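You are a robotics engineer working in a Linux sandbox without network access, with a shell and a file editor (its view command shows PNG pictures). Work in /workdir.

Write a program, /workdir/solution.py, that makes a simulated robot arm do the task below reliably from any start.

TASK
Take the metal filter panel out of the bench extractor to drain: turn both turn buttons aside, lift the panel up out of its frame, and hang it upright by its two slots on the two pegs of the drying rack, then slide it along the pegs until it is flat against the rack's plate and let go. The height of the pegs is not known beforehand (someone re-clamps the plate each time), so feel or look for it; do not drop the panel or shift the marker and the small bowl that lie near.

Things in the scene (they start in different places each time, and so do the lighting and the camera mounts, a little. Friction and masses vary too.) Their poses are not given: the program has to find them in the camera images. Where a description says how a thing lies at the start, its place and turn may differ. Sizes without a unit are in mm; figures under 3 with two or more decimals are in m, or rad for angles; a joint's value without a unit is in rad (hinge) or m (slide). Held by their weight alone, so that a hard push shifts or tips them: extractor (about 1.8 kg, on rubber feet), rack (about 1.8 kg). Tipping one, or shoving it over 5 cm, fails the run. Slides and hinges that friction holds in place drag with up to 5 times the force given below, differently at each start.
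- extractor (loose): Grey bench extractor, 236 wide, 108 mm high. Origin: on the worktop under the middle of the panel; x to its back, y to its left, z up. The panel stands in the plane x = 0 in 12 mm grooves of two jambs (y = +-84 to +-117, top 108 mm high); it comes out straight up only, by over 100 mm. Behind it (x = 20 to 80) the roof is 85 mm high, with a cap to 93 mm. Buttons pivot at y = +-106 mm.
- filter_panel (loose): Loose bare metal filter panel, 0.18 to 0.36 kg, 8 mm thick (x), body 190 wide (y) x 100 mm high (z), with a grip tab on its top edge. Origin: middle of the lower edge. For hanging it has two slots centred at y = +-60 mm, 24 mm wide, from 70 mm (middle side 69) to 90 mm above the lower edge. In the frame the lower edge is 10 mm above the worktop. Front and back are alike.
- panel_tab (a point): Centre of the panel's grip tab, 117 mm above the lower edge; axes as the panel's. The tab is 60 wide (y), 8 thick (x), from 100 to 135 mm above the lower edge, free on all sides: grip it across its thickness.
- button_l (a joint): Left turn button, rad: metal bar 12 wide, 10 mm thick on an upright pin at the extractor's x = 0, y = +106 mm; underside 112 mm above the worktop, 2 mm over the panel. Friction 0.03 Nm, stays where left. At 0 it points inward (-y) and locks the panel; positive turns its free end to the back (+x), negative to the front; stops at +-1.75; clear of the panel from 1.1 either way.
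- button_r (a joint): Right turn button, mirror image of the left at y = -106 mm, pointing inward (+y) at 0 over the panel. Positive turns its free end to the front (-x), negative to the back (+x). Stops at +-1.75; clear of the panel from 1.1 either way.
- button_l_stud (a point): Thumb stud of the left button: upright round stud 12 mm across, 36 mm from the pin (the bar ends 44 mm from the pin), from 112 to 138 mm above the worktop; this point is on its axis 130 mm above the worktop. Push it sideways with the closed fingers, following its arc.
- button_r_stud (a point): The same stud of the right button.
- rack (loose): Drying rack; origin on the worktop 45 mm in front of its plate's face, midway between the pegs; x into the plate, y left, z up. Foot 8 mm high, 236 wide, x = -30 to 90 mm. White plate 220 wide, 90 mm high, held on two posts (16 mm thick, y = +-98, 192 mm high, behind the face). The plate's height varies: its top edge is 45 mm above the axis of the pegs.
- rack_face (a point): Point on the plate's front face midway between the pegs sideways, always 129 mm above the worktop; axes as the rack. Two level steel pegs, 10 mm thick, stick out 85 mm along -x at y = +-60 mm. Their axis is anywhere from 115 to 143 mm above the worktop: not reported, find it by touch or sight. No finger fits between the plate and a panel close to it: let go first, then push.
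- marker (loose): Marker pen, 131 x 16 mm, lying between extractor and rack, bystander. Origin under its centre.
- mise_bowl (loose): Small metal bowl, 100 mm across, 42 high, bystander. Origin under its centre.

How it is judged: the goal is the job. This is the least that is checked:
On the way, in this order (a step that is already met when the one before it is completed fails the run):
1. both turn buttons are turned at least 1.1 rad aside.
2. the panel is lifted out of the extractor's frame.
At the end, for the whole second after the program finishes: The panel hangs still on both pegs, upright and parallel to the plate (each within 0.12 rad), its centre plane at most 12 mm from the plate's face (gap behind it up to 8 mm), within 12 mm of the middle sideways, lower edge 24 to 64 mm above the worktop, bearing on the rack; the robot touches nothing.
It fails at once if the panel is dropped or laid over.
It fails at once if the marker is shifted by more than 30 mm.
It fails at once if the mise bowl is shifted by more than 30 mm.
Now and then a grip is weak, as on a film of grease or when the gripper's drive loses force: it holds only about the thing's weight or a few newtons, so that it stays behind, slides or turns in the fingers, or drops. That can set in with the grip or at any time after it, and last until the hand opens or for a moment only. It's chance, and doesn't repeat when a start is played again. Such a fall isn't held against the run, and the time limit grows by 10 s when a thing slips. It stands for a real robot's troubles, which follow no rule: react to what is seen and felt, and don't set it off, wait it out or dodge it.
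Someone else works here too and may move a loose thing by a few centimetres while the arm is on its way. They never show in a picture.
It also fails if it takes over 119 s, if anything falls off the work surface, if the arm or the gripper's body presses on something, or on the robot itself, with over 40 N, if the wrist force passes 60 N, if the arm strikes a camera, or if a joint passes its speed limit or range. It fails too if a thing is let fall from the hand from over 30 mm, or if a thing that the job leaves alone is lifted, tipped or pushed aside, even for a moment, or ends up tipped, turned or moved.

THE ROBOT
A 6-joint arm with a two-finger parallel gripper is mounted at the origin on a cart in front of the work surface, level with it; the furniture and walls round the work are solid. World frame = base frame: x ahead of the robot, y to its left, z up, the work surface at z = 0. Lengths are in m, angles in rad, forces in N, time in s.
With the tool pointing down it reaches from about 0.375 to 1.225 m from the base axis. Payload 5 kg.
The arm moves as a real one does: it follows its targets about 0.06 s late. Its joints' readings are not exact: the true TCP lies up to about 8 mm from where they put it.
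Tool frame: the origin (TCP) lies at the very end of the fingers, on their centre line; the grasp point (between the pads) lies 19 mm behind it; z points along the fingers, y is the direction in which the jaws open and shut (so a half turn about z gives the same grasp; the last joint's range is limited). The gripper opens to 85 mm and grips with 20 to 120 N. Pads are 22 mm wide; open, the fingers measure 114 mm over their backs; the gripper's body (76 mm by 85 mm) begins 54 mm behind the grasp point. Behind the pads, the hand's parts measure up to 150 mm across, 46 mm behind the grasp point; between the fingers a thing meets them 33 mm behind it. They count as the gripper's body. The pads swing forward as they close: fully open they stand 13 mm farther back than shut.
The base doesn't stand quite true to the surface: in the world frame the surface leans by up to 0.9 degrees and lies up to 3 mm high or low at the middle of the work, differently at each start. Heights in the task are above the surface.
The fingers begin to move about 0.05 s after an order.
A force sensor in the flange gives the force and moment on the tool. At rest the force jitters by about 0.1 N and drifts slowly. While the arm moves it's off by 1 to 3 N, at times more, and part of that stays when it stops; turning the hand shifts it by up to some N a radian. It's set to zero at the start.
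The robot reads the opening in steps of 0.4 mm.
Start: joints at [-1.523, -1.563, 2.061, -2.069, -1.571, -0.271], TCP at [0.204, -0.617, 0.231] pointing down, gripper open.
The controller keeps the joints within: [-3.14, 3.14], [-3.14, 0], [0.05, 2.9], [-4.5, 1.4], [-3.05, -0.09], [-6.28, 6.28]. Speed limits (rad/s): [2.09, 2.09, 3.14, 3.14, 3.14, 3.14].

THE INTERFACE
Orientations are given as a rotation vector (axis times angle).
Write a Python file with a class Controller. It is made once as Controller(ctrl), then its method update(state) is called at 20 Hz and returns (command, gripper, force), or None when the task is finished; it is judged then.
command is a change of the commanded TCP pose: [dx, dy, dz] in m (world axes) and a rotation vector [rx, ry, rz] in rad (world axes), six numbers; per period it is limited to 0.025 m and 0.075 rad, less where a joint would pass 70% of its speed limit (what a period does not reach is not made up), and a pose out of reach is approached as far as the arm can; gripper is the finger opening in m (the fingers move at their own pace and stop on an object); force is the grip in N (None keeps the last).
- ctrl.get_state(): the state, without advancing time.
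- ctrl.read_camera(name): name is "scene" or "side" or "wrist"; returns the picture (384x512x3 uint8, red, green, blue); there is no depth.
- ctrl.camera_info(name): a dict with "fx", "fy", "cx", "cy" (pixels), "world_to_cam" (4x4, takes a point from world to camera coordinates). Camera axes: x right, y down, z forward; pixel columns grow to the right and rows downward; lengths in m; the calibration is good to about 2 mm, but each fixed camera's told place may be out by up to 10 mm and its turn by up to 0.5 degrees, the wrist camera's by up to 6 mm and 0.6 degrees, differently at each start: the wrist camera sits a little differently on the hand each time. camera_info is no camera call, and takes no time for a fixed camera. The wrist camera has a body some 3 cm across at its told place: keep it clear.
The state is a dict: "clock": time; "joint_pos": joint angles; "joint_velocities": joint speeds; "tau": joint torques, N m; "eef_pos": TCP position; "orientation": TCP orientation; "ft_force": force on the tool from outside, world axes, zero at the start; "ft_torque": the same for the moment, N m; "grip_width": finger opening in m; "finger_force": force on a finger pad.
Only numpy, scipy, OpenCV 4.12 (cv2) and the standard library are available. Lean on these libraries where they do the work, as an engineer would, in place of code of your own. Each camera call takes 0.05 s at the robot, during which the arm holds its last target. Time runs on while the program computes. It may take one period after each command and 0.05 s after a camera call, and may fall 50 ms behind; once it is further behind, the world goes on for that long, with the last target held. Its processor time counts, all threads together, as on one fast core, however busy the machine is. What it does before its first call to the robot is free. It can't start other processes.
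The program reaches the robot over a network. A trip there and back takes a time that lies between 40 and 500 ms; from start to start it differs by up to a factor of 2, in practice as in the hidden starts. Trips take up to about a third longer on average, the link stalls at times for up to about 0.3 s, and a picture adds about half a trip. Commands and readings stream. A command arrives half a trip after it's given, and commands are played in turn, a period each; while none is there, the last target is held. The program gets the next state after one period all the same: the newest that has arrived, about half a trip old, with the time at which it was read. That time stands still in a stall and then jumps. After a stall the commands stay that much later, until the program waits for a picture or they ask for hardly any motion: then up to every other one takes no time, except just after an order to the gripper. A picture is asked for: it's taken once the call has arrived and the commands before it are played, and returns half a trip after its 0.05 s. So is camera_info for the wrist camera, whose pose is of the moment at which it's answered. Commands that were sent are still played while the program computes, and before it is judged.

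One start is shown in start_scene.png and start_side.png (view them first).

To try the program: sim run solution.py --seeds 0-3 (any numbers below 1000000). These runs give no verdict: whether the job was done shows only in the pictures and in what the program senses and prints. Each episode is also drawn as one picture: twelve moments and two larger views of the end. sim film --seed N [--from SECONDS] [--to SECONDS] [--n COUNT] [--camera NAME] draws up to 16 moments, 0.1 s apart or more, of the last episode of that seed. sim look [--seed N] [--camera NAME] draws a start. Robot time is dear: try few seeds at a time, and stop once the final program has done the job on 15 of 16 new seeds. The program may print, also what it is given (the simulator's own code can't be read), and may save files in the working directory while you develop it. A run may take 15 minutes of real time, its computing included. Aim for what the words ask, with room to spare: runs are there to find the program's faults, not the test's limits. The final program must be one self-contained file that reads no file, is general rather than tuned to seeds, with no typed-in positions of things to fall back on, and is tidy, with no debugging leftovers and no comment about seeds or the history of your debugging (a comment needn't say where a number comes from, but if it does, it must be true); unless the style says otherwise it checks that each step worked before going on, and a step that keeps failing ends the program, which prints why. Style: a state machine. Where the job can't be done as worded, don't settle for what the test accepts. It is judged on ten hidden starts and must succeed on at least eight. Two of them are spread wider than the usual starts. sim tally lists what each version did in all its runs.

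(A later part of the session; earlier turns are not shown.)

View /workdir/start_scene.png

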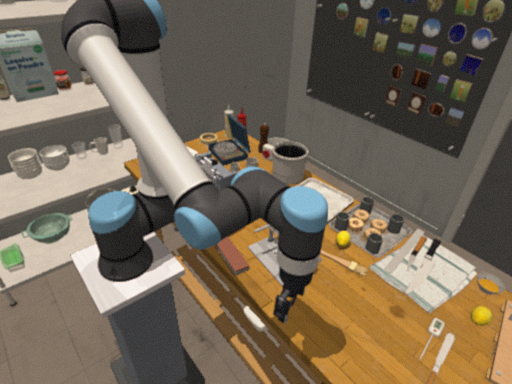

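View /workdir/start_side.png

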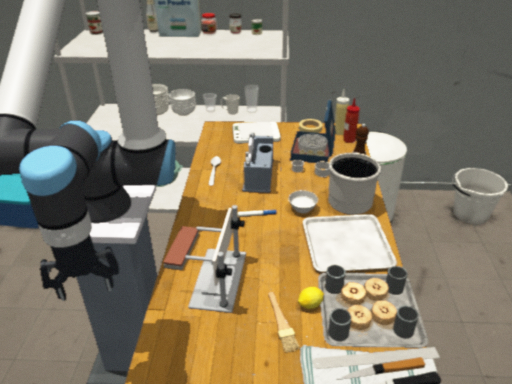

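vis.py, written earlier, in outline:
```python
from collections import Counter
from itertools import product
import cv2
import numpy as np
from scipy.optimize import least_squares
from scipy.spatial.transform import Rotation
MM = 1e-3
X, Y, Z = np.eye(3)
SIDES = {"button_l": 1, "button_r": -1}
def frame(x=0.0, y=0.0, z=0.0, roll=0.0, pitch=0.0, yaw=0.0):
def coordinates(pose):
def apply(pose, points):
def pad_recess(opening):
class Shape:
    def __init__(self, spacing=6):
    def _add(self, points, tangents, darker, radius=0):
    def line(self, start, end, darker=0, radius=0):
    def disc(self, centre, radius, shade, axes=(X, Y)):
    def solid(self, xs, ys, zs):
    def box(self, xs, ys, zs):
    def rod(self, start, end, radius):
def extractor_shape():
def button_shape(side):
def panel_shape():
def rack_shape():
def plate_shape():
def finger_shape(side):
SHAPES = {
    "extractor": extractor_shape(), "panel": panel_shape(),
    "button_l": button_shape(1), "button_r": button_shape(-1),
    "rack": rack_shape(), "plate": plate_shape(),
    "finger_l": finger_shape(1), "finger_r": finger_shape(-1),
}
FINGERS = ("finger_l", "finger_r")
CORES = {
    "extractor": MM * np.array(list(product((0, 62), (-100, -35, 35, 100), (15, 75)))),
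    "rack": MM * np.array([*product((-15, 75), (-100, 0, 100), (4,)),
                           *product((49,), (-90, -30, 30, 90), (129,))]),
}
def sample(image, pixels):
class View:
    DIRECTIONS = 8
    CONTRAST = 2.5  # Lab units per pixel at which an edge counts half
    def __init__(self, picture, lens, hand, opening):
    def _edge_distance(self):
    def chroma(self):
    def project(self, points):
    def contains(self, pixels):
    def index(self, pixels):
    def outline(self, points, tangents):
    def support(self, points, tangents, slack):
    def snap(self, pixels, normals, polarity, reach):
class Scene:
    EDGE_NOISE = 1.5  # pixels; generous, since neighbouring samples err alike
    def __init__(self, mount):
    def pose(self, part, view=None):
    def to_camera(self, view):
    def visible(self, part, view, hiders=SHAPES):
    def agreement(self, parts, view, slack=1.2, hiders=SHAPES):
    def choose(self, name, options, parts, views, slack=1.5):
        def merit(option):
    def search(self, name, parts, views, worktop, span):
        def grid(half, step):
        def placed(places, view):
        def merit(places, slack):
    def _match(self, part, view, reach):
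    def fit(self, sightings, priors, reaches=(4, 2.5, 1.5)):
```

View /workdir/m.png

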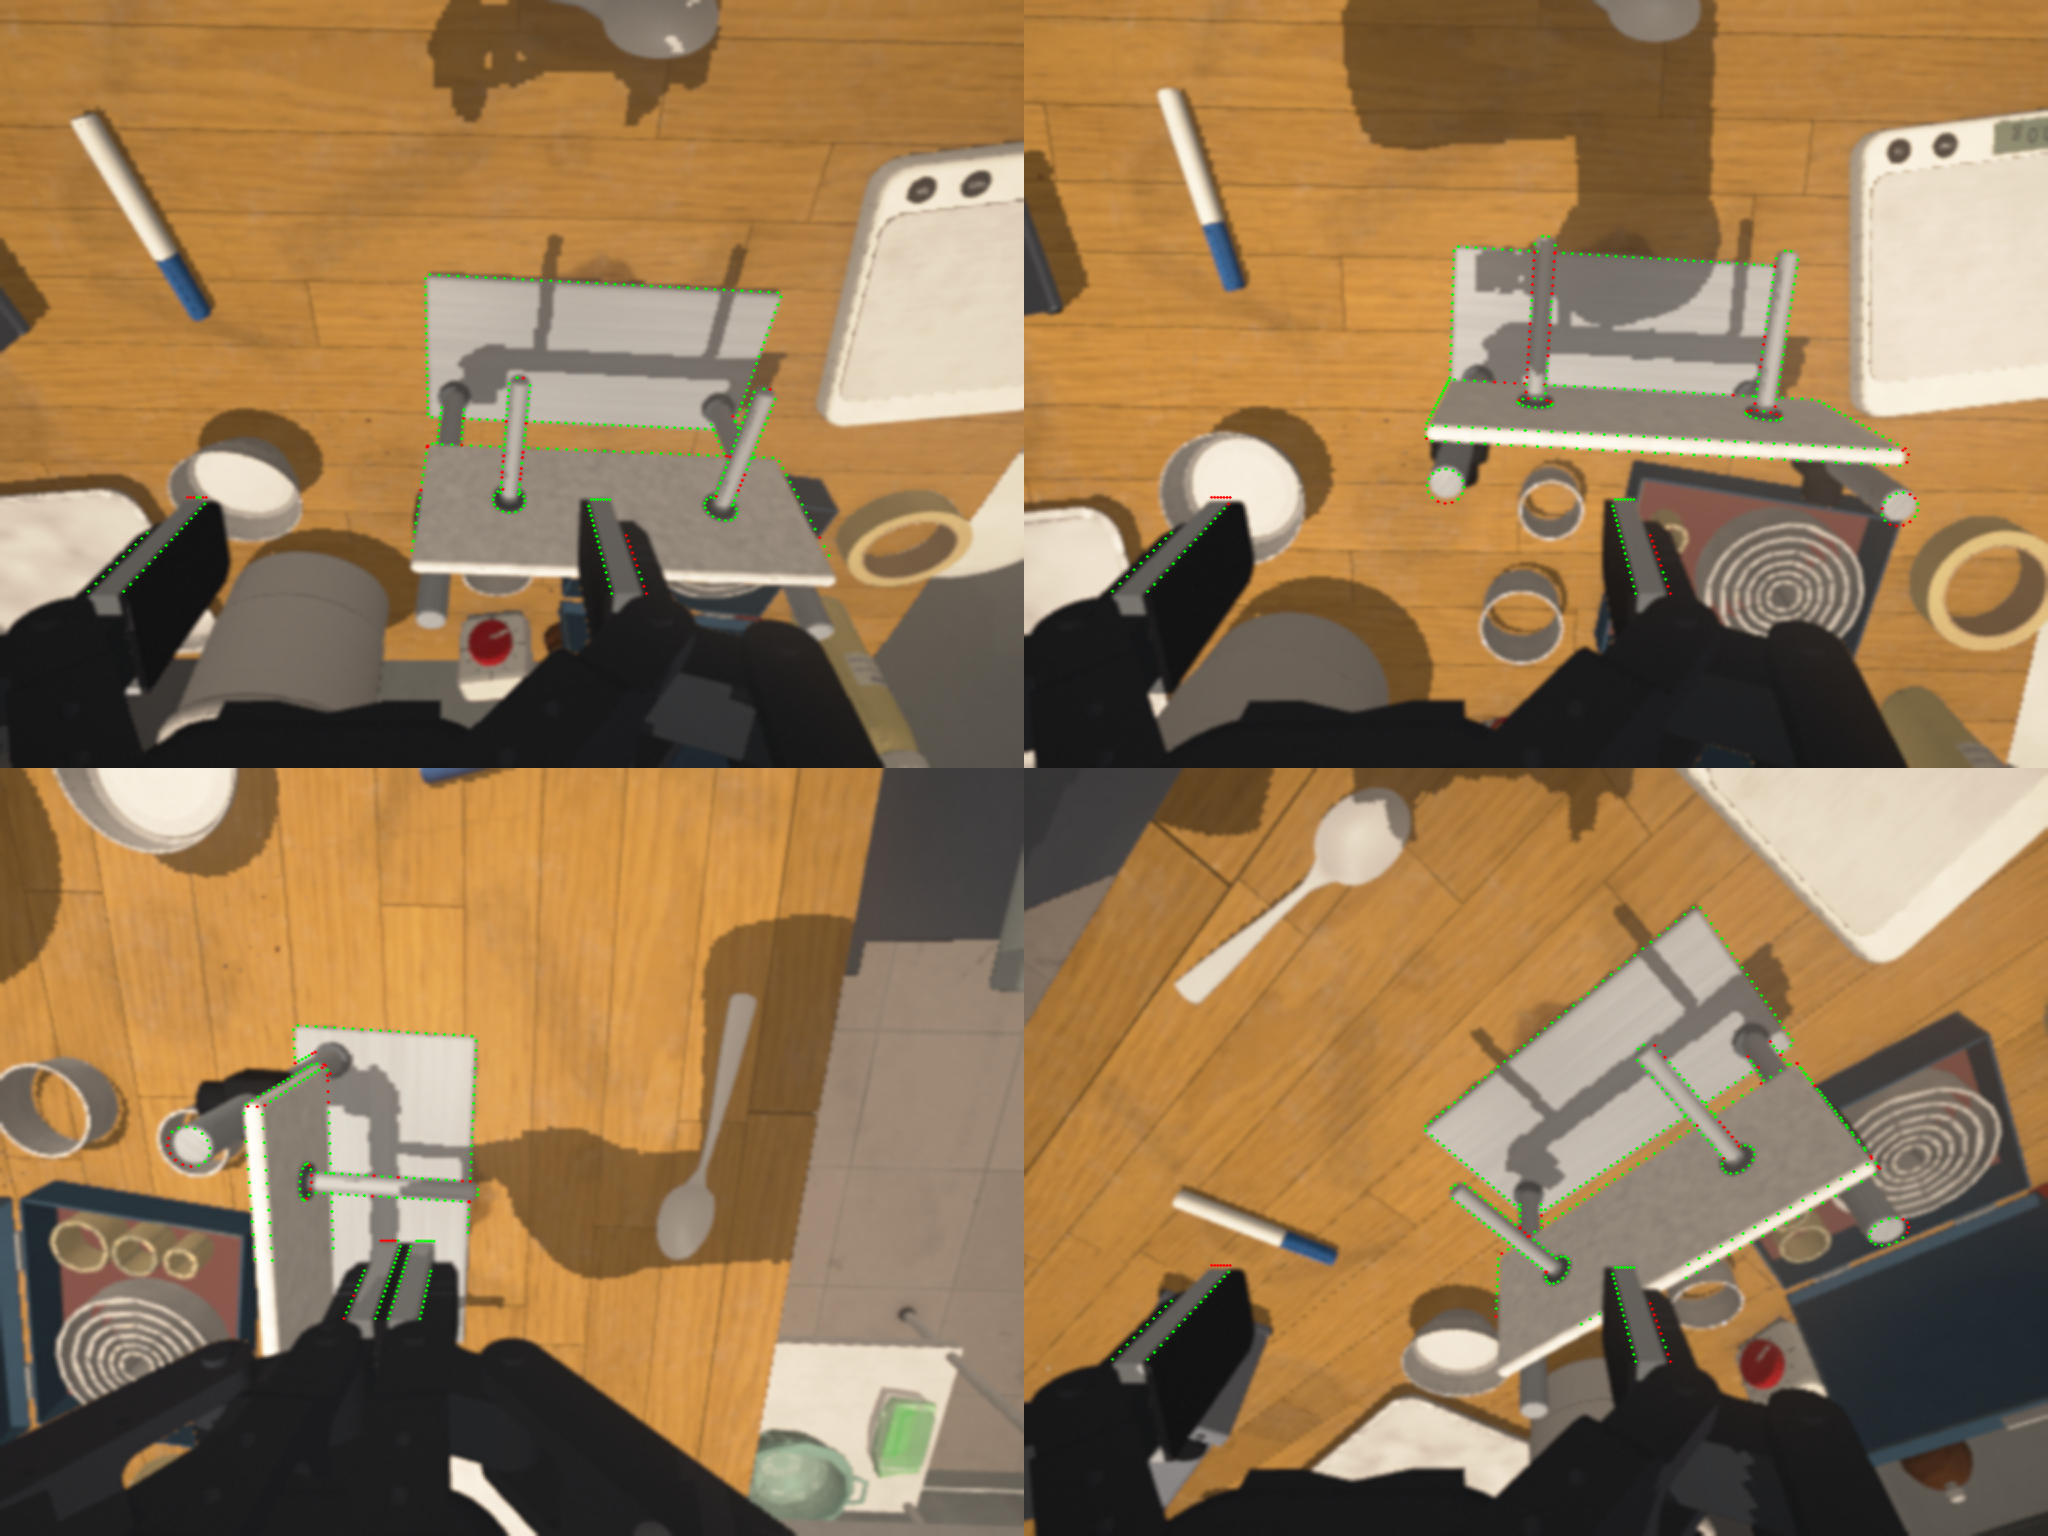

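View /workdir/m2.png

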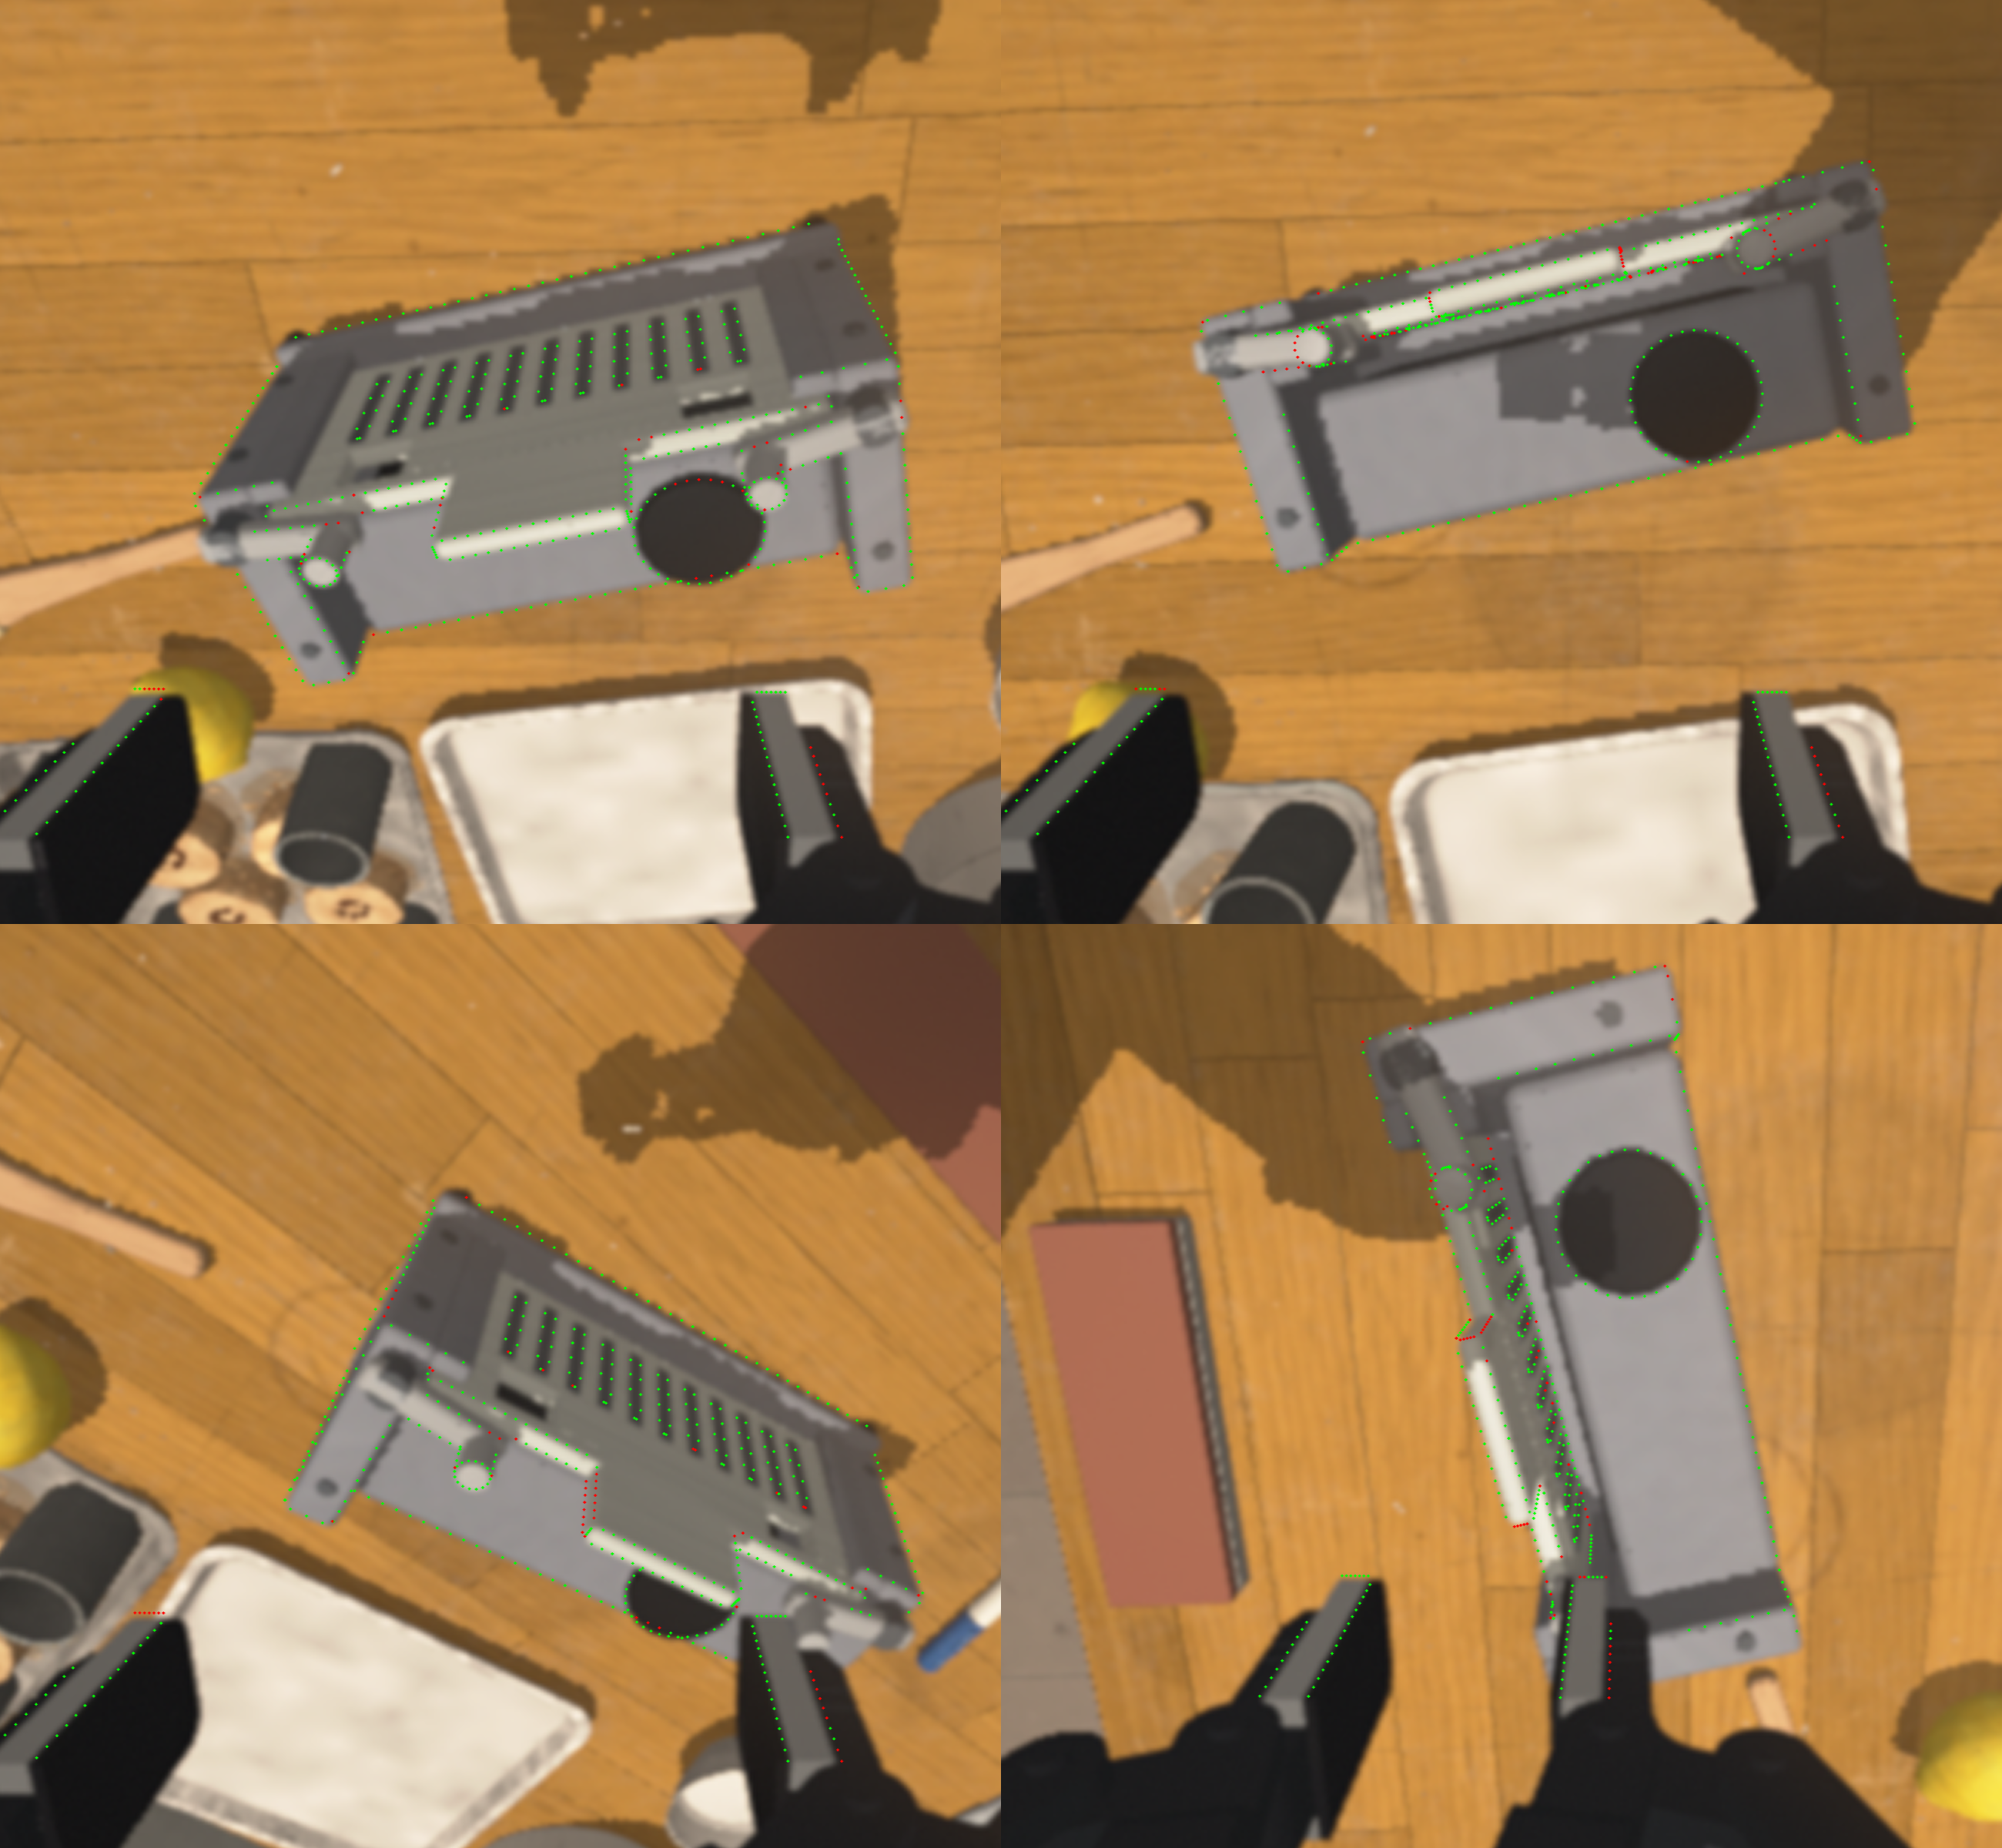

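```bash
cd /workdir; cat > t2.py <<'E'
import pickle,vis as V
from vis import *
np.set_printoptions(precision=2,suppress=True,linewidth=200)
sc,S=pickle.load(open('d/fit.pk','rb'))
# lens check
sc.values['lens']=np.zeros(4)
def proj(s,p):
    l=sc.values['lens'];q=p[...,:2]/np.maximum(p[...,2:],.01);q=q*(1+l[0]+l[1]*np.minimum((q*q).sum(-1,keepdims=True),2));return q*s.focal+s.centre+l[2:]*300
View.project=proj
sp=[.02,.02,.006,.012,.012,.1]
P={'camera':(np.zeros(6),[.004]*3+[.006]*3),'extractor':(sc.values['extractor'].copy(),sp),'rack':(sc.values['rack'].copy(),sp),'plate':(.129,.015),'panel':(sc.values['panel'].copy(),[.001,.001,0,0,.02,.01])}
for ls,f in (([0,0,0,0],0),([.02,.05,.01,.01],0),([.02,.05,.01,.01],1)):
    P['lens']=(np.zeros(4),ls)
    sc.fit([(v,[q for q in p if f or q not in FINGERS]) for v,p in S],P,(3,2,1.5,1.5));print({k:v*1000 for k,v in sc.values.items()},np.mean([sc.agreement(p[:2],v) for v,p in S]))
# per-edge offsets
for part in SHAPES:
    sh=SHAPES[part];g=np.r_[0,np.cumsum((np.abs((sh.tangents[1:]*sh.tangents[:-1]).sum(1))<.9)|(np.linalg.norm(np.cross(np.diff(sh.points,axis=0),sh.tangents[1:]),axis=1)>.001)|(np.diff(sh.radii)!=0))]
    A={}
    for v,ps in S:
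        if part not in ps: continue
        _,p,t,n=sc._match(part,v,2);M=sc.to_camera(v)@sc.pose(part,v);px=v.project(apply(M,p))
        J=np.stack([((v.project(apply(M,p+MM*a))-px)*n).sum(1) for a in np.eye(3)],1);r=((t-px)*n).sum(1)
        for q,j,e in zip(p,J,r): A.setdefault(g[np.argmin(np.linalg.norm(sh.points-q,axis=1))],[]).append(np.r_[j,e])
    for k in sorted(A):
        a=np.array(A[k])
        if len(a)>22: print(part,sh.points[g==k].mean(0)*1000,len(a),np.linalg.solve(a[:,:3].T@a[:,:3]+.5*np.eye(3),a[:,:3].T@a[:,3]))
E
OMP_NUM_THREADS=1 python3 t2.py
```

```text
{'camera': array([ 2.17, -0.72, -0.18,  6.39,  5.56, -8.73]), 'extractor': array([ 484.85, -212.53,   -3.79,    9.82,   21.75,  197.79]), 'rack': array([527.48, 307.34,  -6.11,  -8.17,  19.5 , -42.03]), 'panel': array([-0.48,  0.34, 10.  ,  0.  , -1.89, -0.56]), 'plate': array([128.92]), 'button_l': array([148.41]), 'button_r': array([-101.67]), 'lens': array([0., 0., 0., 0.])} 0.762357712840913
{'camera': array([ 2.47,  0.01, -2.3 , -2.03,  2.51, -8.18]), 'extractor': array([ 484.89, -212.67,   -3.94,    9.12,   21.68,  196.83]), 'rack': array([527.35, 307.34,  -6.1 ,  -8.2 ,  21.6 , -42.84]), 'panel': array([-0.47,  0.4 , 10.  ,  0.  , -1.82, -0.88]), 'plate': array([128.86]), 'button_l': array([148.41]), 'button_r': array([-101.67]), 'lens': array([  8.3 , -15.39,  -2.14,  11.1 ])} 0.7674564403637202
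{'camera': array([ 2.08, -0.51, -2.25, -4.06,  1.77, -6.38]), 'extractor': array([ 485.01, -212.58,   -4.  ,    9.64,   20.24,  195.27]), 'rack': array([527.58, 307.43,  -5.98,  -7.27,  20.42, -44.1 ]), 'panel': array([-0.52,  0.42, 10.  ,  0.  , -1.07, -0.97]), 'plate': array([128.75]), 'button_l': array([148.41]), 'button_r': array([-101.67]), 'lens': array([  9.39, -25.14,  -3.99,  11.56])} 0.7670475571303993
extractor [-21.5  -0.    5. ] 185 [0.05 0.   0.08]
extractor [78.  -0.  84.5] 177 [ 0.37  0.   -1.29]
extractor [51. 45. 92.] 178 [ 0.24  0.05 -1.49]
extractor [ 32.  116.5 108. ] 61 [ 0.    0.24 -0.15]
extractor [ 49.   97.5 108. ] 38 [ 0.   -0.13 -1.11]
extractor [-14.   100.25 108.  ] 25 [-0.35 -0.    0.04]
extractor [-14.  116.5  59. ] 38 [0.34 0.14 0.  ]
extractor [  32.  -116.5  108. ] 54 [-0.   -0.37 -0.38]
extractor [ 49.  -97.5 108. ] 44 [ 0.   -0.04 -0.23]
extractor [ -14.  -116.5   59. ] 59 [ 0.48 -0.69 -0.  ]
panel [ -3.7  14.  134.6] 42 [ 0.05 -0.    0.12]
panel [-3.7 62.5 99.7] 81 [-0.19 -0.    0.45]
panel [ -3.7  29.7 117.5] 40 [ 1.07 -0.15  0.  ]
panel [-3.7 46.5  0.3] 38 [0.06 0.   0.3 ]
panel [  3.7  14.  134.6] 42 [-0.23 -0.    0.18]
panel [ 3.7 62.5 99.7] 39 [-0.1  -0.    0.53]
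panel [  3.7  29.7 117.5] 26 [-0.05  0.01 -0.  ]
panel [ 3.7 46.5  0.3] 38 [-0.19  0.    0.06]
panel [ -3.7 -14.  134.6] 42 [ 0.04 -0.    0.14]
panel [ -3.7 -62.5  99.7] 76 [-0.25 -0.    0.16]
panel [ -3.7 -29.7 117.5] 26 [ 0.55  0.3  -0.  ]
panel [ -3.7 -94.7  50. ] 28 [-0.61 -0.23  0.  ]
panel [ -3.7 -46.5   0.3] 44 [0.45 0.   0.65]
panel [  3.7 -14.  134.6] 42 [-0.1  -0.   -0.06]
panel [  3.7 -62.5  99.7] 39 [ 0.03 -0.    0.06]
panel [  3.7 -29.7 117.5] 31 [-0.13  0.47 -0.  ]
panel [  3.7 -46.5   0.3] 46 [-0.    0.    0.09]
panel [  0.   29.6 134.6] 26 [-0.  -0.4 -0.7]
panel [  0.  -29.6 134.6] 30 [-0.    0.16  0.03]
panel [-4.  0. 62.] 84 [0.24 0.   2.12]
panel [ 4.  0. 62.] 40 [-1.1  -0.   -1.38]
button_l [ -6. -26. 121.] 34 [-0.16 -0.61  0.76]
button_l [  6. -26. 121.] 30 [-0.69  0.18 -0.04]
button_l [ -0. -36. 138.] 74 [0.13 0.19 0.38]
button_r [ -6.  26. 121.] 33 [ 0.1   0.7  -0.01]
button_r [  6.  26. 121.] 28 [-0.55  0.54 -0.36]
button_r [ -0.  36. 138.] 76 [-0.17  0.23  0.87]
rack [-30.  -0.   5.] 205 [-0.28  0.   -1.33]
rack [90. -0.  5.] 93 [ 0.65 -0.    0.04]
rack [ 30. 118.   5.] 41 [-0.   -0.42  1.42]
rack [ 66.  98. 192.] 29 [-1.13  0.43  0.85]
rack [  30. -118.    5.] 109 [ 0.   -0.02  0.55]
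rack [ 66. -98.  45.] 48 [-2.09  0.41  0.  ]
rack [ 66. -98. 192.] 44 [-1.04 -0.06  0.16]
plate [  0.3  -0.  -44.7] 161 [ 0.44 -0.   -0.04]
plate [   0.3 -109.7   -0. ] 70 [1.04 0.29 0.  ]
plate [ 0.3 -0.  44.7] 90 [ 0.16  0.   -0.68]
plate [  0.3 109.7  -0. ] 40 [0.56 0.   0.  ]
plate [   7.7 -109.7   -0. ] 25 [-0.85  0.18  0.  ]
plate [ 7.7 -0.  44.7] 92 [ 0.07  0.   -0.1 ]
plate [-43.5 -60.    0. ] 223 [-0.   -0.12  0.23]
plate [ -0.5 -60.   -0. ] 73 [-0.18 -0.12 -0.43]
plate [-43.5  60.    0. ] 134 [-0.   -0.11  0.35]
plate [-0.5 60.  -0. ] 50 [-0.23 -0.14 -0.2 ]
finger_l [ 11.    1.3 -18.5] 180 [ 0.1   0.01 -0.  ]
finger_l [ 11.    7.6 -24.5] 54 [-1.12 -0.59  0.  ]
finger_l [11.   4.5  0. ] 23 [-0.27  0.    0.41]
finger_r [ 11.   -1.3 -18.5] 174 [-0.48 -0.46 -0.  ]
finger_r [ 11.   -7.6 -24.5] 95 [-0.52  0.46 -0.  ]
finger_r [11.  -4.5  0. ] 28 [-0.07  0.    0.01]
```

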